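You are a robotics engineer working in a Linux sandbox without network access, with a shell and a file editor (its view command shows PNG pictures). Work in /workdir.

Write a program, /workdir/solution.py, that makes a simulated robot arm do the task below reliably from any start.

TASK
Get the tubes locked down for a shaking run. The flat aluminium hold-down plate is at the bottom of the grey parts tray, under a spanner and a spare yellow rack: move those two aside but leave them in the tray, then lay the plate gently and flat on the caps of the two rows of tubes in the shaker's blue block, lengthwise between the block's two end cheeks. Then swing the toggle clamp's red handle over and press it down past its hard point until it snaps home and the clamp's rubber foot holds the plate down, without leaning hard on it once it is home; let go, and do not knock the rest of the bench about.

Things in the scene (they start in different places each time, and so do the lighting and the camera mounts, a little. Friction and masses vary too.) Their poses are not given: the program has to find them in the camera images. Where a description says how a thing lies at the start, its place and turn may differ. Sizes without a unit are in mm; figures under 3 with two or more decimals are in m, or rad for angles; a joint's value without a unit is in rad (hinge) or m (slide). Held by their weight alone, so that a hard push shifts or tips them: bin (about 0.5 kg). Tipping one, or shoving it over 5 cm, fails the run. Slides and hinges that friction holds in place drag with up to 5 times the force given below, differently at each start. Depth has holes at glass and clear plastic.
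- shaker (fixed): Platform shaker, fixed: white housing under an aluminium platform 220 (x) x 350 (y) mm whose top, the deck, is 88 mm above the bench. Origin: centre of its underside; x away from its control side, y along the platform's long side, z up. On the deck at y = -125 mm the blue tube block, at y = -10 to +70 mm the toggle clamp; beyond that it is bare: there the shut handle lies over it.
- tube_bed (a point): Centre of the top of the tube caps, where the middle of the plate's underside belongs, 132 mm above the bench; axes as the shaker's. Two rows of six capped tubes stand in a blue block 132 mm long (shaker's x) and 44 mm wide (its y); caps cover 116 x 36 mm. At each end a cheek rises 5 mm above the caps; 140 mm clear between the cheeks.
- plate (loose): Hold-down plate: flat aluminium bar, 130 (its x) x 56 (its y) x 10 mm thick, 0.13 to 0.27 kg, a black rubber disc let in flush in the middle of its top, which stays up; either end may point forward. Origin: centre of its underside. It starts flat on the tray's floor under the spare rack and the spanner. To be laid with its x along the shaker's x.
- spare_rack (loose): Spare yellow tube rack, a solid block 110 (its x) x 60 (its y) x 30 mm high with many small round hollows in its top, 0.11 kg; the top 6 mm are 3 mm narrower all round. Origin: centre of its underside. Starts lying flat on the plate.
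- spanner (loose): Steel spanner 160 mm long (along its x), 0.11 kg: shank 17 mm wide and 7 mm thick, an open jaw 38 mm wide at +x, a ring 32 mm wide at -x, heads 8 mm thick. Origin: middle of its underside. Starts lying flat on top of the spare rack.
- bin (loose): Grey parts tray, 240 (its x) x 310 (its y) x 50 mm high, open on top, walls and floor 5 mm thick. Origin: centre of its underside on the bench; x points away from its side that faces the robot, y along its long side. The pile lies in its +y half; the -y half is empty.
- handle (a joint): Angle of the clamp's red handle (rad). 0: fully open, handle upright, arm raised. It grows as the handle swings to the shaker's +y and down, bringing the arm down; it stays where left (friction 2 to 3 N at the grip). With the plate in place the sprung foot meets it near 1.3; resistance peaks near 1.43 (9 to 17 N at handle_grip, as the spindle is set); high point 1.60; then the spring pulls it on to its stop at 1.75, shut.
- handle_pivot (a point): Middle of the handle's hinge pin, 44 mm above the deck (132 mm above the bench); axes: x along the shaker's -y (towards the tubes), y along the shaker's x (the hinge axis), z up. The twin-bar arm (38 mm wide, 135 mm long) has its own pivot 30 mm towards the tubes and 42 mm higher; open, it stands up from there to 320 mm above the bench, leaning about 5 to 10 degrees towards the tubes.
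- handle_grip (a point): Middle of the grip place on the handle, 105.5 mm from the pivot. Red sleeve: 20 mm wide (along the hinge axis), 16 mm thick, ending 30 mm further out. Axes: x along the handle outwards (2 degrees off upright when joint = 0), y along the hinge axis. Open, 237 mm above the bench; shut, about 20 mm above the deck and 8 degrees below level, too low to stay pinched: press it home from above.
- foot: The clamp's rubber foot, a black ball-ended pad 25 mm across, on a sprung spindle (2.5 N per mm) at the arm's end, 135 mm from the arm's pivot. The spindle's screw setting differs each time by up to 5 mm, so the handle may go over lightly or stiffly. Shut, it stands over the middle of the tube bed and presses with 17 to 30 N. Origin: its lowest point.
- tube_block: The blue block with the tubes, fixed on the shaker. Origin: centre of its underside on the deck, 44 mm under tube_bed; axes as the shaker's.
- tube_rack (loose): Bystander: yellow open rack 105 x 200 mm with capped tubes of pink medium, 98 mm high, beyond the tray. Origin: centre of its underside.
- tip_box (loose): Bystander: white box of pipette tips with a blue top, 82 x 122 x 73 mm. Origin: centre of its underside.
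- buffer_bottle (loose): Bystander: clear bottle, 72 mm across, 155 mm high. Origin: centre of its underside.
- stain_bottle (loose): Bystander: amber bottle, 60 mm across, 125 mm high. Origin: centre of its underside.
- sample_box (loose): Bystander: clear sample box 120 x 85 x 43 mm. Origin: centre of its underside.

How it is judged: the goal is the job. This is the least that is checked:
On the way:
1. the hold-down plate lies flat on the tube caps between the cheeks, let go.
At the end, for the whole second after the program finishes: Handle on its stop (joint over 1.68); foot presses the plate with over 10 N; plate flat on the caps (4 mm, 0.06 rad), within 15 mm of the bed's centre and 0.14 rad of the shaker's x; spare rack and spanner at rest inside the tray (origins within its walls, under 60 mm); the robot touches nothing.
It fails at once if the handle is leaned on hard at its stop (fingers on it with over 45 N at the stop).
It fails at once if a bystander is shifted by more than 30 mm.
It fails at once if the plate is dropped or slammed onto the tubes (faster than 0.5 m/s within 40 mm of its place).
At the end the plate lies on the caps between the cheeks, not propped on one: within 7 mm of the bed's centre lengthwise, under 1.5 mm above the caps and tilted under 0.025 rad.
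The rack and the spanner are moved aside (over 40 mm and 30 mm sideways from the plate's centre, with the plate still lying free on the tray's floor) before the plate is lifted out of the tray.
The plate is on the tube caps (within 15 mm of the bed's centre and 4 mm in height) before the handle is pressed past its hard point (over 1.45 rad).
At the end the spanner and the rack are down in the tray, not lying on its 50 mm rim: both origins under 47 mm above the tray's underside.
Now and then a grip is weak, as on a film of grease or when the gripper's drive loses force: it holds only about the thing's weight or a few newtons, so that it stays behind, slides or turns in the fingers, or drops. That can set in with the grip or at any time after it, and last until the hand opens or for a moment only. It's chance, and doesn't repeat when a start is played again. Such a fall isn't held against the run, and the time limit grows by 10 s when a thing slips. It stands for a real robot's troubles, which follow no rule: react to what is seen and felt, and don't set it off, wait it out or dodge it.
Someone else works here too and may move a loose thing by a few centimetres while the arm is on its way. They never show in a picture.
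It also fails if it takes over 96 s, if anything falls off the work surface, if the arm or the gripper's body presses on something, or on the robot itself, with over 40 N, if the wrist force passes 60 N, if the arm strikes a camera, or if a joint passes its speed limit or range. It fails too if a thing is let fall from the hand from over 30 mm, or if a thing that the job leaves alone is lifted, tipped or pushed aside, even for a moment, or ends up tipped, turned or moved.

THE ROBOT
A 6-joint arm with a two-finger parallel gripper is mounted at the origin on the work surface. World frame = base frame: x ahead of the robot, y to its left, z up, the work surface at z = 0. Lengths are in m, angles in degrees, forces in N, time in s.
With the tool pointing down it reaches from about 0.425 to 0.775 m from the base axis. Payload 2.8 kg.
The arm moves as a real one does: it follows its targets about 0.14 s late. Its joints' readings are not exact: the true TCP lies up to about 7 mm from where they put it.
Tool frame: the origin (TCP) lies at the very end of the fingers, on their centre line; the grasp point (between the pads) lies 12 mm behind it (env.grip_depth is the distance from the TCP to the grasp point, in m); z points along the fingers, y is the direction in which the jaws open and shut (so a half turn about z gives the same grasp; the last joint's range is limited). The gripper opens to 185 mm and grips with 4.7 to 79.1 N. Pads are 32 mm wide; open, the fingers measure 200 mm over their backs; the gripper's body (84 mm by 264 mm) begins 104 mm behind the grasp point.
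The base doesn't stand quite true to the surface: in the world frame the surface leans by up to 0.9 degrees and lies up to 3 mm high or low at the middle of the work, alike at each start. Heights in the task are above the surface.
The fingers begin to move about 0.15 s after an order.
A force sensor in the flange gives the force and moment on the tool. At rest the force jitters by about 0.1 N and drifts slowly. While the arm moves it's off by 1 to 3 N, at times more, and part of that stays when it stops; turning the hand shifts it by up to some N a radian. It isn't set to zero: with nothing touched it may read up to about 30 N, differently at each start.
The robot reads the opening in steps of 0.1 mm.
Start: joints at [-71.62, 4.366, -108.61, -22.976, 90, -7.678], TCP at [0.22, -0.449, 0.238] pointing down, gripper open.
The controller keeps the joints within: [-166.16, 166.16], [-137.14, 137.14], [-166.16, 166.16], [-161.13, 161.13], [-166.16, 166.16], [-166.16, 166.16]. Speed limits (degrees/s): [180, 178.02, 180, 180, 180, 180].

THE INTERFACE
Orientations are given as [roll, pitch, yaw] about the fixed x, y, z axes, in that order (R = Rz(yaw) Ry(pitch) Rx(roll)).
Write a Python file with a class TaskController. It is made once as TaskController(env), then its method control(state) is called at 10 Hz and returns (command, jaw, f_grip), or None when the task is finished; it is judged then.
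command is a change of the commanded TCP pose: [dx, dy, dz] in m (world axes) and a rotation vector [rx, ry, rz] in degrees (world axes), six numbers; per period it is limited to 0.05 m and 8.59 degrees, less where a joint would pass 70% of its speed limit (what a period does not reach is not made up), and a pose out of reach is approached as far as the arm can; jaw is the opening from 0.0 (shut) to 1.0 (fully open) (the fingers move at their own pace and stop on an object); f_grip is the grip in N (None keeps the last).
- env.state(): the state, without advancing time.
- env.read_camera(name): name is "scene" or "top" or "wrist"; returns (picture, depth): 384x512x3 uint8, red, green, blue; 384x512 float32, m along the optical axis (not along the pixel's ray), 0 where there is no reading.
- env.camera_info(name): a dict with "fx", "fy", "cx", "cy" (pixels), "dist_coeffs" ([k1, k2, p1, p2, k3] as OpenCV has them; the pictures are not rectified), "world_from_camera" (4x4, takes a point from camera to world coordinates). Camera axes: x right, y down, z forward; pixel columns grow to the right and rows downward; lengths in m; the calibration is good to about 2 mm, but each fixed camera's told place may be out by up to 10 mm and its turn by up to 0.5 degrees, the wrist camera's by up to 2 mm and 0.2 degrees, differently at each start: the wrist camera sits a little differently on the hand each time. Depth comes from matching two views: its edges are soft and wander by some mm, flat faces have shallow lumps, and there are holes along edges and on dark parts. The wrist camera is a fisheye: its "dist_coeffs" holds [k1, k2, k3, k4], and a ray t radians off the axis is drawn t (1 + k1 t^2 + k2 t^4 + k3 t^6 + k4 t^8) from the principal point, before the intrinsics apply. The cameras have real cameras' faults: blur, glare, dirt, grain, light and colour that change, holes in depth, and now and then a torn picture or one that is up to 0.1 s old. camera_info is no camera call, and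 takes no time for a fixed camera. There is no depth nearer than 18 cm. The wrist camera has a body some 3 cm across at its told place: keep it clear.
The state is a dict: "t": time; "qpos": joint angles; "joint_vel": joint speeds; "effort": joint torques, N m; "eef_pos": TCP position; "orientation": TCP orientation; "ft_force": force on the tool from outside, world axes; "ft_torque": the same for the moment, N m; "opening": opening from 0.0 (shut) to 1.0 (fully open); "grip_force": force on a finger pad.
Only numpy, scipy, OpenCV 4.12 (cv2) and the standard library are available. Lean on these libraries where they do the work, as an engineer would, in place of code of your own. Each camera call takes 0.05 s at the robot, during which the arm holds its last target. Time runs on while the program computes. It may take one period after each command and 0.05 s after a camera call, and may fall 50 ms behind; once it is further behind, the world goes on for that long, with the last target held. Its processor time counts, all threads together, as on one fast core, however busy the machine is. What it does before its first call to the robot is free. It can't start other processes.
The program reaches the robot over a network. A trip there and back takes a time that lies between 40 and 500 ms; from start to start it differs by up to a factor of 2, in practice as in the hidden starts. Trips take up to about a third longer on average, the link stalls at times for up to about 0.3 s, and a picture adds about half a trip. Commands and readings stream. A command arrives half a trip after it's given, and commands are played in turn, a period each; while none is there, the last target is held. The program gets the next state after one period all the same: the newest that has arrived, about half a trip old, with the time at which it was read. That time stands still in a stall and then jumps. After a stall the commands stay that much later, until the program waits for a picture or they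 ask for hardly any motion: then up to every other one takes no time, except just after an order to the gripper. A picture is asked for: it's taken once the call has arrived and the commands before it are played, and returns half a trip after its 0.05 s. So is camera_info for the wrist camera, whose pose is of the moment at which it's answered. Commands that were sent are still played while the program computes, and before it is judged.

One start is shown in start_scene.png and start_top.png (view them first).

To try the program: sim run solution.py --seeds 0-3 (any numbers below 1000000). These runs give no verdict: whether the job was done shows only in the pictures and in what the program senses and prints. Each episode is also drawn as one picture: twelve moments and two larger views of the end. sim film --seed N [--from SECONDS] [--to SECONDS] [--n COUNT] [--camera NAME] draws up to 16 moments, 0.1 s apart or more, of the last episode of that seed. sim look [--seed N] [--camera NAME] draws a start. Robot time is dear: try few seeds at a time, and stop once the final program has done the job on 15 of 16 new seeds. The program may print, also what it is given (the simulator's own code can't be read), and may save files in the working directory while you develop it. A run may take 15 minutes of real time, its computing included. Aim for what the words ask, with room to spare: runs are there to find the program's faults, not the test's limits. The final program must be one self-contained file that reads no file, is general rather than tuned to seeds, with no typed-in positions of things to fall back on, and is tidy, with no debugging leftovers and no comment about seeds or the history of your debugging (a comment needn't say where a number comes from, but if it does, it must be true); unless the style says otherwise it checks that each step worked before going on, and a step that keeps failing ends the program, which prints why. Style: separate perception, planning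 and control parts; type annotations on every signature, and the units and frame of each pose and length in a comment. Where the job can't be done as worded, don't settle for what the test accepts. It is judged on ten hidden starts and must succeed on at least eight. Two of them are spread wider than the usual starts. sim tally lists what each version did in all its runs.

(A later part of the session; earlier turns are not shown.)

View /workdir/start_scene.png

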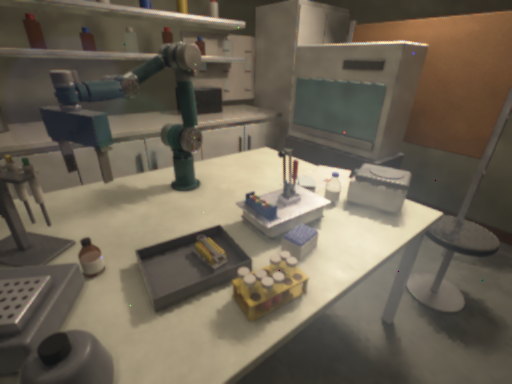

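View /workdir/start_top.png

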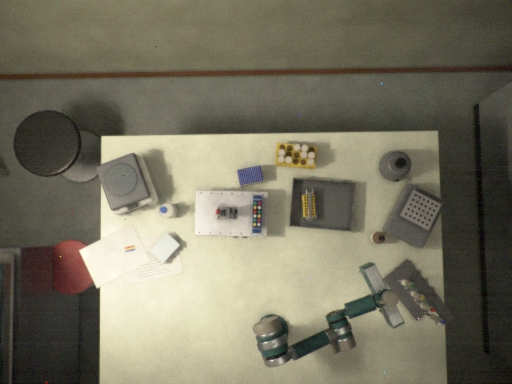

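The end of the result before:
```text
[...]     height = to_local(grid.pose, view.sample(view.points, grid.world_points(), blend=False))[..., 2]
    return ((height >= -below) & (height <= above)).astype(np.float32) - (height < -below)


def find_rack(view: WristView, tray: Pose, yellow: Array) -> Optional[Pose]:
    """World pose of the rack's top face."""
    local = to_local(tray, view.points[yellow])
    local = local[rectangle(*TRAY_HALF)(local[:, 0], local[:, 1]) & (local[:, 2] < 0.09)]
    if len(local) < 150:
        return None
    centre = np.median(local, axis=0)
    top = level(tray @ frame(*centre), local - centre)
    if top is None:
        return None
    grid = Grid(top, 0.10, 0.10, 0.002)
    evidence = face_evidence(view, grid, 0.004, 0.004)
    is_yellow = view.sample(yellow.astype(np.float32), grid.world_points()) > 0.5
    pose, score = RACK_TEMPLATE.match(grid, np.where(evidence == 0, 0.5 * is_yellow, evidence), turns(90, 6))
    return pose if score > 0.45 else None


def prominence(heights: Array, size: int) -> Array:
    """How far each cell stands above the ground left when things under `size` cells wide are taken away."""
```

```bash
cd /workdir && sed -n 480,930p solution.py
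```

```bash
cd /workdir && sed -n 930,1372p solution.py
```

```bash
cd /workdir && python3 -c "
import cv2,numpy as np,glob
fs=[f'pics/film_38_{s}.png' for s in range(100,108)]+[f'pics/film_46_{s}.png' for s in range(108,116)]
ims=[cv2.imread(f) for f in fs]
print(ims[0].shape)
for k in range(4):
    rows=[]
    for i in range(4*k,4*k+4):
        c=ims[i][675:].copy(); cv2.putText(c,str(100+i),(10,60),0,1.2,(0,0,255),3); rows.append(c)
    m=np.vstack([np.hstack(rows[:2]),np.hstack(rows[2:])])
    cv2.imwrite(f'/tmp/end{k}.png',cv2.resize(m,None,fx=0.82,fy=0.82,interpolation=cv2.INTER_AREA)); print(m.shape)
"; sim tally | tail -40
```

```text
    """How far each cell stands above the ground left when things under `size` cells wide are taken away."""
    disc = cv2.getStructuringElement(cv2.MORPH_ELLIPSE, (size, size))
    lowest = cv2.erode(np.nan_to_num(heights, nan=1.0), disc)
    return heights - cv2.dilate(np.where(lowest < 1.0, lowest, -1.0), disc)


def find_spanner(view: WristView, tray: Pose, yellow: Array) -> Optional[Pose]:
    """World pose of the spanner's top face: a narrow ridge on whatever it lies on."""
    grid = Grid(tray, *TRAY_HALF, 0.002)
    ridge = prominence(grid.heights(view.points.reshape(-1, 3)), 15)
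    evidence = np.sign(np.nan_to_num(ridge - 0.6 * SPANNER.height))
    evidence[np.isfinite(grid.heights(view.points[yellow])) & (evidence > 0)] = 0
    evidence *= grid.box(*np.subtract(TRAY_HALF, TRAY_WALL + 0.005))
    pose, score = SPANNER_TEMPLATE.match(grid, evidence, turns(180, 5))
    shank = points_over(view, pose, 0.045, 0.004, 0.0, 0.09)
    if score < 0.25 or len(shank) < 20:
        return None
    slope, height = np.polyfit(shank[:, 0], shank[:, 2], 1)
    near = np.abs(shank[:, 2] - height - slope * shank[:, 0]) < 0.003
    if near.sum() >= 20:
        slope, height = np.polyfit(shank[near, 0], shank[near, 2], 1)
    grid = Grid(pose @ frame(z=height, pitch=-np.arctan(slope)), 0.11, 0.04, 0.002)
    evidence = face_evidence(view, grid, 0.0035, 0.005)
    pose, score = SPANNER_TEMPLATE.match(grid, evidence, np.r_[turns(3, 3), turns(3, 3) + np.pi])
    return pose if score > 0.45 else None


def oval_blobs(grey: Array) -> list[tuple[Array, tuple]]:
    """Pixels (n, 2) and cv2 ellipse of each oval blob in a uint8 picture, the most regular first."""
    blobs = []
    for pixels in cv2.MSER_create(3, 60, 1000, 0.3, 0.0).detectRegions(grey)[0]:
        variances, directions = np.linalg.eigh(np.cov(pixels.T))
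        minor, major = 4 * np.sqrt(np.abs(variances))  # axes of the ellipse with the same spread
        fill = len(pixels) / (np.pi / 4 * minor * major + 1e-6)
        if minor > 0.3 * major and fill > 0.98:
            turn = np.degrees(np.arctan2(directions[1, 1], directions[0, 1]))
            blobs.append((fill, pixels, (tuple(pixels.mean(axis=0)), (major, minor), turn)))
    return [blob[1:] for blob in sorted(blobs, key=lambda blob: -blob[0])]


def dark_discs(view: WristView) -> Iterable[tuple[Pose, Array]]:
    """World poses of colourless dark spots like the plate's rubber disc, with their pixel masks."""
    grey = cv2.GaussianBlur(view.rgb.mean(axis=2), (0, 0), 0.8).astype(np.uint8)
    tried = np.zeros(grey.shape, bool)
    for pixels, (centre, (major, minor), turn) in oval_blobs(np.where(view.hidden, np.uint8(255), grey)):
        cols, rows = pixels.T
        if tried[rows, cols].any():
            continue
        disc = np.zeros(grey.shape, bool)
        disc[rows, cols] = True
        patch = cv2.ellipse(np.zeros_like(grey), (centre, (1.7 * major, 1.7 * minor), turn), 1, -1) > 0
        inner, outer = view.rgb[rows, cols].mean(axis=0), view.rgb[patch & ~disc].mean(axis=0)
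        colourless = all(colour.min() + 8 > 0.68 * colour.max() for colour in (inner, outer))
        points = view.points[patch]
        points = points[np.isfinite(points[:, 0])]
        if not colourless or inner.sum() > 0.8 * outer.sum() or len(points) < 60:
            continue
        middle = np.median(points, axis=0)
        pose = level(frame(*middle), points - middle)
        size = major / view.focal * np.linalg.norm(middle - view.camera[:3, 3])
        if pose is not None and abs(size - DISC_DIAMETER) < 0.006:
            tried |= disc
            yield pose, disc


def find_plate(view: WristView, plausible: Callable[[Pose], bool]) -> Optional[Pose]:
    """World pose of the plate's top face, flat or leaning, found by its rubber disc in a place
    that `plausible` accepts."""
    core = (PLATE.length / 2 - 0.006, PLATE.width / 2 - 0.004)
    best, best_score = None, 0.42
    for pose, disc in dark_discs(view):
        if not plausible(pose):
            continue
        for yaws in (turns(90, 6), turns(3, 3)):
            grid = Grid(pose, 0.095, 0.095, 0.002)
            evidence = face_evidence(view, grid, 0.004, 0.004)
            pose, score = PLATE_TEMPLATE.match(grid, evidence, yaws)
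            levelled = level(pose, points_over(view, pose, *core, -0.008, 0.008))
            pose = pose if levelled is None else levelled
        seen_through = np.mean(evidence[grid.box(*core, pose)] < 0)
        grid = Grid(pose, 0.035, 0.035, 0.001)
        weight = np.nan_to_num(view.sample(disc.astype(np.float32), grid.world_points()))
        if score > best_score and seen_through < 0.05 and weight.sum() > 0:
            x, y = np.average(grid.x, weights=weight), np.average(grid.y, weights=weight)
            if np.hypot(x, y) < 0.012:
                best, best_score = pose @ frame(x, y), score
    return best


def near_route(tray: Pose, shaker: Pose) -> Callable[[Pose], bool]:
    """A test of whether a world pose is in the tray, by the tubes or between, where the plate can end up."""
    corners = np.r_[to_parent(tray, box_corners(*TRAY_HALF)),
                    to_parent(shaker @ frame(y=BED_Y), box_corners(DECK_HALF[0], 0.08))]
    hull = cv2.convexHull(corners[:, :2].astype(np.float32))
    return lambda pose: cv2.pointPolygonTest(hull, (pose[0, 3], pose[1, 3]), True) > -0.015


def find_shaker(view: WristView, guess: Pose) -> Optional[Pose]:
    """World pose of the shaker from its deck and the tube caps, within about 4 cm of a guess."""
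    deck = guess @ frame(y=BED_Y + 0.03, z=DECK_Z)
    deck = level(deck, points_over(view, deck, DECK_HALF[0], 0.08, -0.018, 0.018))
    if deck is None:
        return None
    grid = Grid(deck @ frame(y=-0.03, z=BED_Z - DECK_Z), 0.12, 0.07, 0.001)
    evidence = face_evidence(view, grid, 0.005, CHEEK_RISE + 0.003)
    bed, score = CAPS_TEMPLATE.match(grid, evidence, turns(8, 2))
    return bed @ frame(y=-BED_Y, z=-BED_Z) if score > 0.4 else None


def find_handle(view: WristView, shaker: Pose) -> Optional[tuple[float, float]]:
    """The handle's joint angle, and the x of its red sleeve in the shaker frame."""
    deck = points_over(view, shaker @ frame(y=0.11, z=DECK_Z), 0.09, 0.05, -0.007, 0.007)
    hinge = shaker @ frame(y=PIVOT_Y, z=PIVOT_Z + (np.median(deck[:, 2]) if len(deck) > 100 else 0.0))
    red, green, _ = np.moveaxis(cv2.blur(view.rgb, (3, 3)), 2, 0)
    x, y, z = to_local(hinge, view.points[red > 1.2 * green]).T
    radius = np.hypot(y, z)
    keep = (np.abs(x) < 0.020) & (y > -0.012) & (z > DECK_Z - PIVOT_Z + 0.008) \
        & (radius > 0.07) & (radius < HANDLE_LENGTH + 0.008)
    if keep.sum() < 25:
        return None
    # The camera sees the sleeve's end, and one side of it, half a thickness off its centre line.
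    bearing = np.arctan2(y, z)
    _, camera_y, camera_z = to_local(hinge, view.camera[:3, 3])
    side = np.sign(np.arctan2(camera_y, camera_z) - np.median(bearing[keep]))
    offset = SLEEVE_OFFSET + np.where(radius < HANDLE_LENGTH - 0.004, side * SLEEVE_THICKNESS / 2, 0.0)
    angle = np.median((bearing - offset / radius)[keep]) + HANDLE_LEAN
    return float(angle), float(np.clip(np.mean(np.percentile(x[keep], [3, 97])), -0.004, 0.004))


def over_tray(tray: Pose, pose: Pose) -> bool:
    """Whether a world pose is within the tray's walls, seen from above."""
    return bool(np.all(np.abs(relative(tray, pose)[:2, 3]) < np.subtract(TRAY_HALF, 0.01)))


@dataclass
class TrayScene:
    """What one look into the tray shows."""
    view: WristView
    tray: Pose  # world
    parts: dict[Part, Pose]  # world poses of the parts that were found


def survey_tray(view: WristView, guess: Pose) -> Optional[TrayScene]:
    """The tray, near a guess of its world pose, and the parts in it."""
    tray = find_tray(view, guess)
    if tray is None:
        return None
    yellow = yellowness(view, tray)
    found = {SPANNER: find_spanner(view, tray, yellow),
             RACK: find_rack(view, tray, yellow),
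             PLATE: find_plate(view, lambda pose: over_tray(tray, pose))}
    return TrayScene(view, tray, {part: pose for part, pose in found.items()
                                  if pose is not None and over_tray(tray, pose)})


# ======================================================================================
# Planning
# ======================================================================================

STEEP_TILT = np.radians(10)  # the hand matches a part's lean up to this, and stays upright beyond
HAND_LEAN = np.radians(12)  # steeper than the shut handle, so that one edge of the fingertips does all the pressing
WORK_RADIUS = 0.118  # along the handle from the hinge to where the hand holds or presses it


@dataclass
class Grasp:
    """How to take hold of a part."""
    part: Part
    part_pose: Pose  # world
    tool: Pose  # world, with the fingertips at their final depth
    width: float  # m, of the part between the pads
    opening: float  # m, between the pads on the way down
    standoff: Optional[float]  # m, fingertips above the part's support, found by touch; None: by sight


def grasp_options(part: Part, pose: Pose, tray: Pose) -> list[Grasp]:
    """Ways to hold a part at a world pose, best first."""
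    local = relative(tray, pose)
    on_floor = lies_on_floor(tray, part, pose)
    aslant = tilt_of(local) > STEEP_TILT
    base = tray @ frame(*local[:3, 3], yaw=yaw_of(local)) if on_floor or aslant else pose

    def option(by_ends: bool, depth: float, gap: float, shift: float = 0.0) -> Grasp:
        width = SHANK_WIDTH if part is SPANNER else part.length if by_ends else part.width
        depth = max(depth, 0.012) if aslant else depth
        tool = base @ frame(z=-depth, yaw=np.pi / 2 if by_ends else 0.0) @ frame(x=shift) @ POINT_DOWN
        by_touch = not aslant if part is SPANNER else part is PLATE and on_floor
        return Grasp(part, pose, handy_flip(tool, np.radians(-70 if by_ends else -10)), width,
                     width + 2 * gap, part.height - depth if by_touch else None)

    gaps = (0.007, 0.004) if part is PLATE and not on_floor else (0.012, 0.007, 0.004)
    if part is SPANNER:
        return [option(False, part.height - 0.001, gap, shift) for gap in gaps for shift in (0.0, 0.02, -0.02)]
    # The plate is held about as deep as leaves the fingertips level with the cheeks; without a
    # touch to go by it is held a little deeper, since the fingertips ride over a shallow edge.
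    end_depth = 0.020 if part is RACK else part.height - CHEEK_RISE + (0.0005 if on_floor else 0.0022)
    shifts = (0.0, 0.008, -0.008) if aslant else (0.0,)
    by_ends = [option(True, end_depth, gap, shift) for gap in gaps for shift in shifts]
    by_sides = [option(False, min(0.018, part.height - 0.001), gap, shift) for gap in gaps for shift in shifts]
    if aslant:  # only the pair of faces that stands nearer to upright can be gripped
        return by_sides if abs(local[2, 0]) > abs(local[2, 1]) else by_ends
    return by_ends + by_sides


def lies_on_floor(tray: Pose, part: Part, pose: Pose) -> bool:
    """Whether a part at a world pose lies flat on the tray's floor."""
    local = relative(tray, pose)
    return tilt_of(local) < 0.035 and abs(local[2, 3] - TRAY_FLOOR - part.height) < 0.0025


def handy_flip(tool: Pose, heading: float) -> Pose:
    """Of a world tool pose and its half turn, the one nearer to a heading."""
    return tool if abs(wrap(heading_of(tool) - heading)) <= np.pi / 2 else tool @ frame(yaw=np.pi)


def is_clear(obstacles: Array, tool: Pose, opening: float) -> bool:
    """Whether the hand can come straight down to a world pose without meeting world points (n, 3)."""
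    x, y, z = to_local(tool, obstacles).T
    x, y = np.abs(x), np.abs(y)
    fingers = (x < PAD_HALF_WIDTH + 0.002) & (y > opening / 2 - 0.001) & (y < opening / 2 + 0.009) & (z < -0.004)
    body = (x < BODY_HALF[0] + 0.005) & (y < BODY_HALF[1] + 0.005) & (z < 0.005 - FINGER_LENGTH)
    return np.count_nonzero(fingers | body) < 12


def plan_grasp(view: View, parts: dict[Part, Pose], tray: Pose, shaker: Pose) -> Grasp:
    """The best grasp, of the first of the parts (world poses) that has one, that keeps the hand
    off all that is in sight and off the open clamp."""
    clamp = np.stack(np.meshgrid(*(np.linspace(*span, 16) for span in OPEN_CLAMP)), axis=-1).reshape(-1, 3)
    obstacles = np.r_[view.points[np.isfinite(view.points[..., 0])], to_parent(shaker, clamp)]
    for part, pose in parts.items():
        for grasp in grasp_options(part, pose, tray):
            if is_clear(obstacles, grasp.tool, grasp.opening):
                return grasp
    raise TaskFailed("there is no room for the hand round the " + " or the ".join(part.name for part in parts))


def overlap(tray: Pose, a: tuple[Part, Pose], b: tuple[Part, Pose], margin: float) -> bool:
    """Whether two parts' outlines come within `margin` of each other, seen from above."""
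    outlines = [to_parent(relative(tray, pose), box_corners((part.length + margin) / 2, (part.width + margin) / 2))
                for part, pose in (a, b)]
    return cv2.intersectConvexConvex(*((1000 * o[:, :2]).astype(np.float32) for o in outlines))[0] > 0


def parts_in_the_way(scene: TrayScene, pile: Pose) -> dict[Part, Pose]:
    """World poses of the parts, uppermost first, that lie over the plate or up on the tray's rim.
    `pile` is the world pose at which the plate is taken to be if it is not in sight."""
    plate = (PLATE, scene.parts.get(PLATE, pile))
    found = {}
    for part in (SPANNER, RACK):
        pose = scene.parts.get(part)
        if pose is not None and not lies_on_floor(scene.tray, part, pose):
            underside = relative(scene.tray, pose)[2, 3] - part.height
            if underside > TRAY_RIM - 0.008 or overlap(scene.tray, (part, pose), plate, 0.006):
                found[part] = pose
    return found


def plan_spot(scene: TrayScene, grasp: Grasp, pile: Pose) -> Pose:
    """World pose for a part on free tray floor. Near the middle is preferred, which keeps the
    gripper's body over the tray and away from the bottles beside it."""
    part, tray = grasp.part, scene.tray
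    grid = Grid(tray, *TRAY_HALF, 0.003)
    taken = ~grid.box(*np.subtract(TRAY_HALF, TRAY_WALL))
    others = [(other, pose) for other, pose in scene.parts.items() if other is not part]
    if part is not PLATE and PLATE not in scene.parts:
        others.append((PLATE, pile))
    for other, pose in others:
        taken |= grid.box(other.length / 2, other.width / 2, pose)
    standing = (grid.heights(scene.view.points.reshape(-1, 3)) > TRAY_FLOOR + 0.005).astype(np.uint8)
    taken |= (cv2.morphologyEx(standing, cv2.MORPH_OPEN, np.ones((3, 3), np.uint8)) > 0) \
        & ~grid.box(part.length / 2 + 0.006, part.width / 2 + 0.006, grasp.part_pose)
    room = cv2.distanceTransform((~taken).astype(np.uint8), cv2.DIST_L2, 5) * grid.cell

    held = relative(grasp.part_pose, grasp.tool)
    stamp = Grid(np.eye(4), 0.09, 0.09, grid.cell)
    footprint = stamp.box(part.length / 2, part.width / 2) \
        | stamp.box(PAD_HALF_WIDTH, grasp.opening / 2 + FINGER_THICKNESS / 2, held)
    clearance = cv2.erode(room, footprint.astype(np.uint8), borderValue=0)
    merit = np.minimum(clearance, 0.018) - 0.05 * np.hypot(grid.x, grid.y)
    best = np.unravel_index(np.argmax(merit), merit.shape)
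    if clearance[best] < 0.003:
        raise TaskFailed(f"there is no room in the tray for the {part.name}")
    yaw = yaw_of(relative(tray, grasp.part_pose))
    return tray @ frame(grid.x[best], grid.y[best], TRAY_FLOOR + part.height, yaw=yaw - wrap(yaw, np.pi))


def setting_down_pose(part: Part, spot: Pose, held: Pose) -> Pose:
    """World tool pose that lays a part at a world pose, given the tool in the part's frame. For a
    part gripped aslant the hand leans by 30 degrees at most; the rest it settles when let go."""
    tool = spot @ held
    upright = frame(*tool[:3, 3], yaw=yaw_of(tool)) @ POINT_DOWN
    tool = between(upright, tool, min(1.0, np.radians(30) / max(tilt_of(tool @ POINT_DOWN), 1e-6)))
    underside = to_local(held, box_corners(part.length / 2, part.width / 2) - [0, 0, part.height])
    lowest = to_parent(relative(spot, tool), np.r_[underside, box_corners(PAD_HALF_WIDTH, 0.0)])[:, 2].min()
    return raised(tool, -part.height - lowest)


def within_reach(tool: Pose) -> Pose:
    """A viewing pose moved along its radius until it is in the arm's reach."""
    pose = tool.copy()
    distance = np.hypot(*pose[:2, 3])
    pose[:2, 3] *= np.clip(distance, MIN_REACH, MAX_REACH) / distance
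    return pose


def hover_pose(grasp: Grasp, tray: Pose) -> Pose:
    """World tool pose above a grasp and above the tray's rim, for the last look."""
    above_rim = to_local(tray, grasp.tool[:3, 3])[2] - TRAY_RIM
    return raised(grasp.tool, max(0.045, 0.053 - above_rim))


def shaker_tool(shaker: Pose, x: float, y: float, z: float, lean: float = 0.0) -> Pose:
    """World tool pose at a point of the shaker frame: jaws along the shaker's x, the camera on the
    tubes' side, and the hand leaning away from the tubes by `lean`."""
    return shaker @ frame(x, y, z, roll=-lean) @ frame(yaw=-np.pi / 2) @ POINT_DOWN


def sits_well(held: Pose) -> bool:
    """Whether the plate is level, central and deep enough in the fingers, given its pose in the
    tool frame turned z up."""
    return tilt_of(held) < 0.07 and held[2, 3] > 0.002 and abs(held[0, 3]) < 0.012


def laying_pose(shaker: Pose, held: Pose) -> Pose:
    """World tool pose that lays the plate on the caps, given its pose in the tool frame turned z up."""
    return shaker_tool(shaker, 0.0, BED_Y, BED_Z + PLATE.height) @ POINT_DOWN @ frame(*-held[:3, 3]) @ POINT_DOWN


def is_seated(shaker: Pose, plate: Pose) -> bool:
    """Whether the plate (world pose) lies flat on the caps, between the cheeks and square to them."""
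    local = relative(shaker @ frame(y=BED_Y, z=BED_Z + PLATE.height), plate)
    return bool(np.all(np.abs(local[:3, 3]) < (0.006, 0.008, 0.003))
                and abs(wrap(yaw_of(local), np.pi)) < 0.08 and tilt_of(local) < 0.022)


def is_displaced(shaker: Pose, plate: Optional[Pose]) -> bool:
    """Whether a distant look shows the plate (world pose, None if hidden) well off the tube bed."""
    return plate is not None and np.hypot(*relative(shaker @ frame(y=BED_Y), plate)[:2, 3]) > 0.012


def handle_tool(shaker: Pose, x: float, angle: float, pressing: bool) -> Pose:
    """World tool pose at a joint angle of the handle, whose sleeve is at `x` in the shaker frame:
    with the sleeve between the pads, or with the outer edge of the shut fingertips on its back."""
    direction = angle - HANDLE_LEAN
    outward = np.array([np.sin(direction), np.cos(direction)])  # shaker y, z
    onward = np.array([outward[1], -outward[0]])
    offset = SLEEVE_OFFSET - (SLEEVE_THICKNESS / 2 if pressing else 0.0)
    point = np.array([PIVOT_Y, PIVOT_Z]) + WORK_RADIUS * outward + offset * onward
    return shaker_tool(shaker, x, *point, HAND_LEAN) @ (frame(x=PAD_HALF_WIDTH) if pressing else frame(z=0.014))


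def eased(duration: float) -> Array:
    """Shares of the way, one a period, of a move with a smooth start and end."""
    count = max(1, int(np.ceil(duration / PERIOD)))
    return (1 - np.cos(np.pi * np.arange(1, count + 1) / count)) / 2


# ======================================================================================
# Control
# ======================================================================================

Condition = Callable[[], bool]


def never() -> bool:
    return False


class Arm:
    """Motion primitives. Each is a generator that gives one command per period; those that take
    a `stop` condition return True if it cut them short."""
    SPEED, ACCELERATION = 0.40, 1.3  # m/s, m/s^2
    TURN_RATE = np.radians(80)  # rad/s
    CREEP = 0.005  # m/s, when contact is expected
    MAX_LEAD = 0.0023  # that the target may gain on the arm in a creep; the arm pushes about 10 N per mm

    def __init__(self, state: State) -> None:
        self.state = state
        self.target = tool_pose(state)  # world pose last commanded
        self.opening = MAX_OPENING  # last commanded
        self.grip_force = 30.0
        self.force_zero = np.zeros(3)
        self.fingers_moving = False

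    def update(self, state: State) -> None:
        if state["t"] > self.state["t"]:
            change = abs(state["opening"] - self.state["opening"]) * MAX_OPENING
            self.fingers_moving = change > min(0.0008, 0.01 * (state["t"] - self.state["t"]))
        self.state = state

    @property
    def pose(self) -> Pose:
        """Measured world pose of the tool."""
        return tool_pose(self.state)

    @property
    def gap(self) -> float:
        """Measured distance between the pads."""
        return self.state["opening"] * MAX_OPENING

    @property
    def force(self) -> Array:
        """Outside force on the tool since the last tare, world axes."""
        return np.asarray(self.state["ft_force"]) - self.force_zero

    def tare(self) -> None:
        """Take the present force reading as zero."""
        self.force_zero = np.array(self.state["ft_force"])

    def step(self, pose: Pose) -> Command:
        """The command that moves the target to a nearby world pose."""
        turn = Rotation.from_matrix(pose[:3, :3] @ self.target[:3, :3].T).as_rotvec(degrees=True)
        change = np.r_[pose[:3, 3] - self.target[:3, 3], turn]
        self.target = pose
        return change, float(np.clip(self.opening / MAX_OPENING, 0.0, 1.0)), self.grip_force

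    def follow(self, poses: Iterable[Pose], stop: Condition = never) -> Steps:
        """Go through world poses, one a period."""
        for pose in poses:
            yield self.step(pose)
            if stop():
                return True
        return False

    def wait(self, seconds: float, stop: Condition = never) -> Steps:
        return (yield from self.follow([self.target] * round(seconds / PERIOD), stop))

    def move(self, goal: Pose, speed: float = SPEED, stop: Condition = never) -> Steps:
        """Straight to a world pose, with a smooth start and end."""
        swing = heading_of(goal) - heading_of(self.target)
        if abs(swing) > np.radians(150):  # the short way round may cross the last joint's limit
            yield from self.move(self.target @ frame(yaw=-swing / 2))
        start = self.target
        distance, angle = separation(start, goal)
        duration = np.pi / 2 * max(distance / speed, angle / self.TURN_RATE, np.sqrt(2 * distance / self.ACCELERATION))
        return (yield from self.follow((between(start, goal, s) for s in eased(duration)), stop))

    def rise_to(self, height: float, stop: Condition = never) -> Steps:
        """Straight up to a world z, unless already above it."""
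        rise = height - self.target[2, 3]
        return rise > 0.001 and (yield from self.move(raised(self.target, rise), stop=stop))

    def settle(self, stop: Condition = never) -> Steps:
        """Wait until the arm and the fingers have come to rest."""
        def at_rest() -> bool:
            distance, angle = separation(self.pose, self.target)
            return distance < 0.003 and angle < 0.006 and not self.fingers_moving \
                and np.abs(self.state["joint_vel"]).max() < 1.0

        yield from self.wait(1.5, lambda: stop() or at_rest())
        return stop()
```

```text
        return stop()

    def rest(self) -> Steps:
        """Settle in free air, and take the arm's pose as the target if it fell short of it."""
        yield from self.settle()
        distance, angle = separation(self.pose, self.target)
        if (distance > 0.005 or angle > 0.015) and np.abs(self.state["joint_vel"]).max() < 1.0:
            self.target = self.pose

    def set_gap(self, opening: float, force: Optional[float] = None) -> Steps:
        """Move the fingers and wait until they are there or have stopped on something."""
        self.opening, self.grip_force = opening, force or self.grip_force
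        start = self.gap

        def done() -> bool:
            return abs(self.gap - opening) < 0.002 or (abs(self.gap - start) > 0.001 and not self.fingers_moving)

        yield from self.wait(2.0, done)

    def creep(self, poses: Iterable[Pose], stop: Condition) -> Steps:
        """Go down through closely spaced world poses, never far ahead of the arm, which bounds
        the force however late the readings come."""
        limit = self.pose[2, 3] - self.target[2, 3] + self.MAX_LEAD

        def caught_up() -> bool:
            return self.pose[2, 3] - self.target[2, 3] < limit

        for pose in poses:
            yield self.step(pose)
            if not stop() and not caught_up():
                yield from self.wait(0.4, lambda: stop() or caught_up())
            if stop():
                return True
        return (yield from self.wait(0.4, stop))

    def lower(self, goal: Pose, above: float, below: float, stop: Condition = never) -> Steps:
        """Go down to a world pose, creeping from `above` it to `below` it, until something is felt
        or `stop` holds. Returns how far above the goal that was, else None."""
        def bumped() -> bool:
            return self.force[2] > 8.0 or stop()

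        def touched() -> bool:
            return self.force[2] > 3.0 or stop()

        def steps_down(start: Pose, depth: float) -> Iterable[Pose]:
            return (raised(start, -d) for d in np.linspace(0.0, depth, round(depth / (self.CREEP * PERIOD)) + 1)[1:])

        approach, felt = raised(goal, above), False
        for _ in range(3):
            self.tare()
            if not ((yield from self.move(approach, 0.09, bumped)) or (yield from self.settle(bumped))):
                self.tare()
                felt = above + below > 0 and (yield from self.creep(steps_down(approach, above + below), touched))
                break
            # The sensor errs while the arm moves, so a bump only counts if it is felt again at a creep.
            yield self.back_off(0.002)
            felt = stop() or (yield from self.wait(0.7, stop))
            self.tare()
            felt = felt or (yield from self.creep(steps_down(self.target, 0.008), touched))
            if felt:
                break
        if not felt:
            return None
        height = self.pose[2, 3] - goal[2, 3]
        yield self.back_off(0.0)
        return height

    def back_off(self, extra: float) -> Command:
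        """The command that takes the target back up to the arm's height, and `extra` more."""
        return self.step(raised(self.target, np.clip(self.pose[2, 3] - self.target[2, 3] + extra, 0.0, 0.045)))


class TaskController:
    """Runs the job step by step, and checks each step by sight or touch before the next."""
    SIGHT_ZONE = 0.006  # how far a surface's height may be from where it is seen
    SLOW_ZONE = 0.003  # the same, once the camera's error is known from a touch
    SQUEEZE = 0.014  # the fingers are ordered this far inside a part's width
    SWING_TO = 1.0  # handle angle up to which it is swung in a pinch

    def __init__(self, env: Any) -> None:
        self.top, self.scene = Camera(env, "top"), Camera(env, "scene")
        self.wrist = WristCamera(env)
        self.arm = Arm(env.state())
        self.tray = self.shaker = np.eye(4)  # world; set by find_stations
        self.pile = np.eye(4)  # where the plate lies or is thought to, tray frame
        self.height_error: Optional[float] = None  # felt minus seen height
        self.steps = self.job()

    def control(self, state: State) -> Optional[Command]:
        self.arm.update(state)
        return next(self.steps, None)

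    def report(self, message: str) -> None:
        print(f"[{self.arm.state['t']:5.1f} s] {message}")

    def job(self) -> Steps:
        try:
            self.find_stations()
            yield from self.uncover_plate()
            yield from self.measure_shaker()
            yield from self.go_over_pile()
            yield from self.lay_plate()
            yield from self.shut_clamp()
            self.report("done: the handle is on its stop")
        except TaskFailed as failure:
            self.report(f"giving up: {failure}")
        yield from self.arm.wait(0.2)

    # ---- looking ---------------------------------------------------------------------

    def find_stations(self) -> None:
        """Rough world poses of the shaker and the tray, from the fixed cameras."""
        for _ in range(5):
            shaker, tray = spot_shaker(self.top.look()), spot_tray(self.scene.look())
            if shaker is not None and tray is not None:
                self.shaker, self.tray = shaker, tray
                return
        raise TaskFailed("the fixed cameras do not show the shaker and the tray")

    def observe(self, find: Callable[[WristView], Any], tries: int = 3) -> Steps:
        """Come to rest and look until `find` gives something. Returns that, or None, and the view."""
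        yield from self.arm.rest()
        for _ in range(tries):
            view = self.wrist.look()
            found = find(view)
            yield from self.arm.wait(PERIOD)
            if found is not None:
                break
        return found, view

    def see_plate(self, view: WristView) -> Optional[Pose]:
        """The plate's world pose, if the view shows it."""
        return find_plate(view, near_route(self.tray, self.shaker))

    def tray_overview(self) -> Pose:
        """World tool pose from which the whole tray is in sight."""
        return within_reach(self.tray @ frame(-0.04, 0.02, 0.19) @ POINT_DOWN)

    def bed_overview(self) -> Pose:
        """World tool pose from which the tube bed and the near half of the tray are in sight."""
        return shaker_tool(self.shaker, 0.0, BED_Y - 0.020, BED_Z + 0.050)

    def look_into_tray(self) -> Steps:
        """Returns a TrayScene, seen from here or else from higher up."""
        scene, _ = yield from self.observe(lambda view: survey_tray(view, self.tray), 2)
        if scene is None:
            yield from self.travel(self.tray_overview())
            scene, _ = yield from self.observe(lambda view: survey_tray(view, self.tray))
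        if scene is None:
            raise TaskFailed("cannot make out the tray")
        self.tray = scene.tray
        rack = scene.parts.get(RACK)
        if PLATE in scene.parts:
            self.pile = relative(self.tray, scene.parts[PLATE])
        elif rack is not None and relative(self.tray, rack)[2, 3] > TRAY_FLOOR + RACK.height + 0.8 * PLATE.height:
            self.pile = relative(self.tray, rack)
        return scene

    def look_for_plate(self) -> Steps:
        """Returns the plate's world pose and the view it was seen in, from here or from further off."""
        plate, view = yield from self.observe(self.see_plate, 2)
        over_wall = within_reach(self.tray @ frame(y=TRAY_HALF[1] - 0.04, z=0.18, yaw=-np.pi / 2) @ POINT_DOWN)
        for pose in (over_wall, raised(self.bed_overview(), 0.05), self.tray_overview()):
            if plate is None:
                yield from self.travel(pose, MAX_OPENING)
                plate, view = yield from self.observe(self.see_plate, 2)
        if plate is None:
            raise TaskFailed("the plate is not to be seen with its rubber disc up")
        return plate, view

    # ---- moving, picking and placing -------------------------------------------------

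    def travel(self, goal: Pose, opening: Optional[float] = None) -> Steps:
        """Up, across and down to a world tool pose, over the tubes if either end is outside the
        tray. The fingers go to `opening` on the way across."""
        arm = self.arm
        height = goal[2, 3]
        if not (over_tray(self.tray, arm.target) and over_tray(self.tray, goal)):
            height = max(height, arm.target[2, 3], self.shaker[2, 3] + BED_Z + 0.035)
        yield from arm.rise_to(height)
        arm.opening = arm.opening if opening is None else opening
        if height > goal[2, 3] + 0.003:
            yield from arm.move(raised(goal, height - goal[2, 3]))
        yield from arm.move(goal)

    def go_over(self, grasp: Grasp) -> Steps:
        """Move above a grasp. Returns True if the hand was there already, so the last look holds."""
        hover = hover_pose(grasp, self.tray)
        distance, angle = separation(self.arm.target, hover)
        if distance < 0.020 and angle < 0.2:
            self.arm.opening = grasp.opening
            yield from self.arm.move(hover)
            return True
        yield from self.travel(hover, grasp.opening)
        return False

    def go_over_pile(self) -> Steps:
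        """Move above the plate's place in the tray, ready to take it, or the rack on it, by its ends."""
        grasp = grasp_options(PLATE, self.tray @ self.pile, self.tray)[0]
        yield from self.travel(hover_pose(grasp, self.tray), grasp.opening)

    def holds(self, grasp: Grasp) -> bool:
        """Whether the fingers stand at the part's width."""
        return abs(self.arm.gap - grasp.width) < 0.005

    def let_go(self, grasp: Grasp) -> Steps:
        """Open the fingers; if they have shut on nothing, lift them first so that they drag nothing."""
        arm = self.arm
        if arm.gap < grasp.width and not self.holds(grasp):
            yield from arm.move(raised(arm.target, 0.010))
        yield from arm.set_gap(grasp.opening)

    def reach_down(self, grasp: Grasp) -> Steps:
        """Lower the open fingers to a grasp's depth. Returns False if they cannot get there."""
        arm = self.arm
        tool = raised(grasp.tool, self.height_error or 0.0)
        if grasp.standoff is None:
            height = yield from arm.lower(tool, 0.0 if grasp.part is RACK else self.SIGHT_ZONE, 0.0)
            return height is None or height < self.SLOW_ZONE
        zone = self.SIGHT_ZONE if self.height_error is None else self.SLOW_ZONE
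        height = yield from arm.lower(raised(tool, -grasp.standoff), zone, zone + 0.005)
        if height is None:  # only the spanner may lie with nothing under the fingers
            height = 0.0 if grasp.part is SPANNER else np.inf
        elif self.height_error is None and abs(height) < zone:
            self.height_error = height
        if height > zone + 0.0015:
            return False
        yield from arm.move(raised(tool, height))
        yield from arm.wait(0.2)
        yield from arm.settle()
        return True

    def pick(self, grasp: Grasp) -> Steps:
        """From above a grasp: go down, grip and lift a little. Returns the world tool pose at
        which the part was gripped, or None, with the hand open and up again."""
        arm, name = self.arm, grasp.part.name
        hover = arm.target
        yield from arm.set_gap(grasp.opening)
        yield from arm.settle()
        if (yield from self.reach_down(grasp)):
            yield from arm.set_gap(grasp.width - self.SQUEEZE, grasp.part.grip)
            gripped_at = arm.target
            if self.holds(grasp):
                yield from arm.move(raised(gripped_at, 0.016))
                return gripped_at
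            self.report(f"the fingers stopped at {1000 * arm.gap:.0f} mm, not on the {name}")
            yield from self.let_go(grasp)
        else:
            self.report(f"the way down to the {name} did not feel as it looked")
        yield from arm.move(hover)
        return None

    def carry(self, grasp: Grasp, goal: Pose, height: float) -> Steps:
        """Carry at a world z, set down by touch at a world tool pose and let go. Returns False
        if the part slipped out on the way."""
        arm = self.arm
        height = max(height, arm.target[2, 3])

        def lost() -> bool:
            return not self.holds(grasp)

        if not ((yield from arm.rise_to(height, lost))
                or (yield from arm.move(raised(goal, height - goal[2, 3]), 0.30, lost))
                or (yield from arm.settle(lost))):
            yield from arm.lower(goal, self.SLOW_ZONE + 0.001, self.SLOW_ZONE + 0.005, lost)
        delivered = not lost()
        if not delivered:
            self.report(f"the {grasp.part.name} slipped out of the fingers")
        yield from self.let_go(grasp)
        return delivered

    def move_to_free_floor(self, scene: TrayScene, grasp: Grasp) -> Steps:
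        """From above a grasp: take the part to a free place on the tray's floor. Returns whether
        it was set down there."""
        spot = plan_spot(scene, grasp, self.tray @ self.pile)
        gripped_at = yield from self.pick(grasp)
        if gripped_at is None:
            return False
        goal = setting_down_pose(grasp.part, spot, relative(grasp.part_pose, gripped_at))
        tops = [pose[2, 3] for part, pose in scene.parts.items() if part is not grasp.part]
        if not over_tray(self.tray, gripped_at) or tilt_of(relative(self.tray, grasp.part_pose)) > STEEP_TILT:
            tops.append(max(gripped_at[2, 3], self.tray[2, 3] + TRAY_RIM) + 0.025)
        hang = goal[2, 3] - spot[2, 3] + grasp.part.height  # fingertips above the part's lowest point
        return (yield from self.carry(grasp, goal, max(tops, default=0.0) + hang + 0.012))

    # ---- the job ---------------------------------------------------------------------

    def uncover_plate(self) -> Steps:
        """Move the spanner and the rack aside until the plate is seen lying free."""
        self.arm.opening = 0.06
        yield from self.arm.move(self.tray_overview())
        for _ in range(16):
            scene = yield from self.look_into_tray()
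            parts = parts_in_the_way(scene, self.tray @ self.pile)
            if not parts and PLATE in scene.parts:
                self.report("the plate lies free")
                return
            if not parts:
                yield from self.travel(self.tray_overview(), MAX_OPENING)
                continue
            grasp = plan_grasp(scene.view, parts, self.tray, self.shaker)
            if (yield from self.go_over(grasp)):
                self.report(f"moving the {grasp.part.name} aside")
                if (yield from self.move_to_free_floor(scene, grasp)):
                    yield from self.go_over_pile()
                else:
                    yield from self.travel(raised(hover_pose(grasp, self.tray), 0.015), grasp.opening + 0.040)
        raise TaskFailed("the plate is still not free after many tries")

    def measure_shaker(self) -> Steps:
        """Locate the tube bed closely, from almost where the hand will lay the plate."""
        for _ in range(3):
            yield from self.travel(self.bed_overview(), MAX_OPENING)
            shaker, _ = yield from self.observe(lambda view: find_shaker(view, self.shaker))
            if shaker is None:
                break
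            shift, _ = separation(shaker, self.shaker)
            self.shaker = shaker
            if shift < 0.025:
                return
        raise TaskFailed("cannot make out the tube caps")

    def lay_plate(self) -> Steps:
        """Bring the plate, from wherever it lies, onto the caps until it is seen seated there."""
        for _ in range(14):
            plate, view = yield from self.look_for_plate()
            if is_seated(self.shaker, plate):
                self.report("the plate lies on the caps")
                return
            grasp = plan_grasp(view, {PLATE: plate}, self.tray, self.shaker)
            if not (yield from self.go_over(grasp)):
                continue
            if grasp.width == PLATE.length and tilt_of(relative(self.tray, plate)) < STEEP_TILT:
                self.report("taking the plate to the tubes")
                yield from self.take_plate_to_bed(grasp)
            else:
                self.report("laying the plate out in the tray for a better grip")
                scene = survey_tray(view, self.tray) or TrayScene(view, self.tray, {})
                yield from self.move_to_free_floor(scene, grasp)
                yield from self.arm.rise_to(self.tray[2, 3] + TRAY_RIM + 0.053)
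        raise TaskFailed("the plate is still not on the caps after many tries")

    def take_plate_to_bed(self, grasp: Grasp) -> Steps:
        """From above a grasp by the plate's ends: lay it on the caps and back off to look."""
        arm = self.arm
        hover = arm.target
        gripped_at = yield from self.pick(grasp)
        if gripped_at is None:
            return
        # Seeing the plate in the hand with the camera that saw the bed cancels that camera's mounting error.
        plate, view = yield from self.observe(self.see_plate, 2 if self.holds(grasp) else 1)
        held = None if plate is None else relative(view.tool @ POINT_DOWN, plate)  # tool frame, turned z up
        if held is None or not sits_well(raised(held, self.height_error or 0.0)):
            self.report("the plate does not sit well in the fingers")
            yield from self.carry(grasp, gripped_at, 0.0)
            yield from arm.move(hover)
            return
        goal = laying_pose(self.shaker, held)
        delivered = yield from self.carry(grasp, goal, goal[2, 3] + 0.022)
        yield from self.travel(hover if not delivered and over_tray(self.tray, arm.target) else self.bed_overview())

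    def shut_clamp(self) -> Steps:
        """Swing the handle over and press it home, until it is seen on its stop."""
        arm = self.arm
        over_handle = raised(handle_tool(self.shaker, 0.0, 0.0, False), 0.030)
        yield from self.travel(over_handle, MAX_OPENING)
        for attempt in range(7):
            handle, view = yield from self.observe(lambda view: find_handle(view, self.shaker))
            if handle is None:
                raise TaskFailed("cannot make out the clamp's handle")
            angle, x = handle
            if separation(arm.target, over_handle)[0] < 0.01 and is_displaced(self.shaker, self.see_plate(view)):
                self.report("the plate has been moved")
                yield from self.travel(self.bed_overview())
                yield from self.lay_plate()
                yield from self.travel(over_handle, MAX_OPENING)
                continue
            self.report(f"the handle stands at {angle:.3f} rad")
            if angle > HANDLE_STOP - 0.035:
                return
            if angle < self.SWING_TO - 0.13:
                yield from self.swing_handle(angle, x, min(16.0 + 6.0 * attempt, 28.0))
            else:
                yield from self.press_handle(angle, x)
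            yield from arm.move(raised(arm.target, 0.055))
        raise TaskFailed("the handle is still not on its stop after many tries")

    def swing_handle(self, start: float, x: float, grip: float) -> Steps:
        """Pinch the sleeve (at angle `start`, and `x` in the shaker frame) lightly, so that it can
        turn between the pads, and lead it over."""
        arm = self.arm
        pinch = handle_tool(self.shaker, x, start, False)
        arm.opening = SLEEVE_WIDTH + 0.030
        yield from arm.move(raised(pinch, max(0.030, arm.target[2, 3] - pinch[2, 3])))
        yield from arm.move(pinch)
        yield from arm.set_gap(arm.opening)
        yield from arm.settle()
        arm.tare()
        yield from arm.set_gap(0.0, 7.0)
        for _ in range(3):  # centre the hand on the sleeve by feel before gripping harder
            push = arm.force @ self.shaker[:3, 0]
            if abs(push) < 5.0 or arm.gap < SLEEVE_WIDTH + 0.0005:
                break
            x += np.sign(push) * (0.001 + min(arm.gap - SLEEVE_WIDTH, 0.008) / 2)
            yield from arm.move(handle_tool(self.shaker, x, start, False))
            yield from arm.wait(0.5)
        arm.grip_force = grip

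        def amiss() -> bool:
            return abs(arm.gap - SLEEVE_WIDTH) > 0.005 or np.linalg.norm(arm.force) > 40.0

        angles = start + (self.SWING_TO - start) * eased(2.2)
        if (yield from arm.follow((handle_tool(self.shaker, x, a, False) for a in angles), amiss)):
            self.report("the handle did not come along")
        else:
            yield from arm.wait(0.5, amiss)
        yield from arm.set_gap(SLEEVE_WIDTH + 0.050)

    def press_handle(self, start: float, x: float) -> Steps:
        """Push the sleeve (at angle `start`, and `x` in the shaker frame) down with the shut
        fingertips, and creep the last bit until the stop is felt."""
        arm = self.arm

        def path(angles: Array) -> Iterable[Pose]:
            return (handle_tool(self.shaker, x, a, True) for a in angles)

        start, near_stop = start - 0.10, HANDLE_STOP - 0.045
        yield from arm.set_gap(0.0, 20.0)
        yield from arm.move(handle_tool(self.shaker, x, start, True))
        yield from arm.settle()
        arm.tare()

        def overloaded() -> bool:
            return np.linalg.norm(arm.force) > 38.0

        angles = start + (near_stop - start) * eased(0.8 + 2.5 * (near_stop - start))
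        if not ((yield from arm.follow(path(angles), overloaded)) or (yield from arm.wait(0.7, overloaded))):
            drag = max(arm.force[2], 0.0)
            angles = np.arange(near_stop, HANDLE_STOP + 0.06, arm.CREEP * PERIOD / WORK_RADIUS)
            yield from arm.creep(path(angles), lambda: arm.force[2] > drag + 4.0)
        yield arm.step(raised(arm.target, 0.005))
        yield from arm.move(raised(arm.target, 0.010))
        arm.opening = SLEEVE_WIDTH + 0.050
```

```text
(1125, 1200, 3)
(900, 2400, 3)
(900, 2400, 3)
(900, 2400, 3)
(900, 2400, 3)
version 1, dev/probe0.py: 1 runs, on seeds 0; peak wrist force 2 N, highest fall 0 mm, largest shift of a thing to be left alone 0 mm
version 2, dev/probe1.py: 2 runs, on seeds 0-1; peak wrist force 46 N, highest fall 0 mm, largest shift of a thing to be left alone 19 mm
version 3, dev/rec.py: 17 runs, on seeds 0-12; peak wrist force 45 N, highest fall 0 mm, largest shift of a thing to be left alone 0 mm
version 4, dev/injA.py: 4 runs, on seeds 13; peak wrist force 61 N, highest fall 105 mm, largest shift of a thing to be left alone 1 mm
version 5, dev/injB.py: 1 runs, on seeds 14; peak wrist force 19 N, highest fall 6 mm, largest shift of a thing to be left alone 0 mm
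version 6, dev/injC.py: 2 runs, on seeds 9; peak wrist force 14 N, highest fall 7 mm, largest shift of a thing to be left alone 0 mm
version 7, dev/short.py: 1 runs, on seeds 13; peak wrist force 19 N, highest fall 0 mm, largest shift of a thing to be left alone 0 mm
version 8, dev/injE.py: 2 runs, on seeds 5; peak wrist force 39 N, highest fall 0 mm, largest shift of a thing to be left alone 65 mm
version 9, solution.py as it stands: 16 runs, on seeds 100-115; peak wrist force 30 N, highest fall 3 mm, largest shift of a thing to be left alone 0 mm
```

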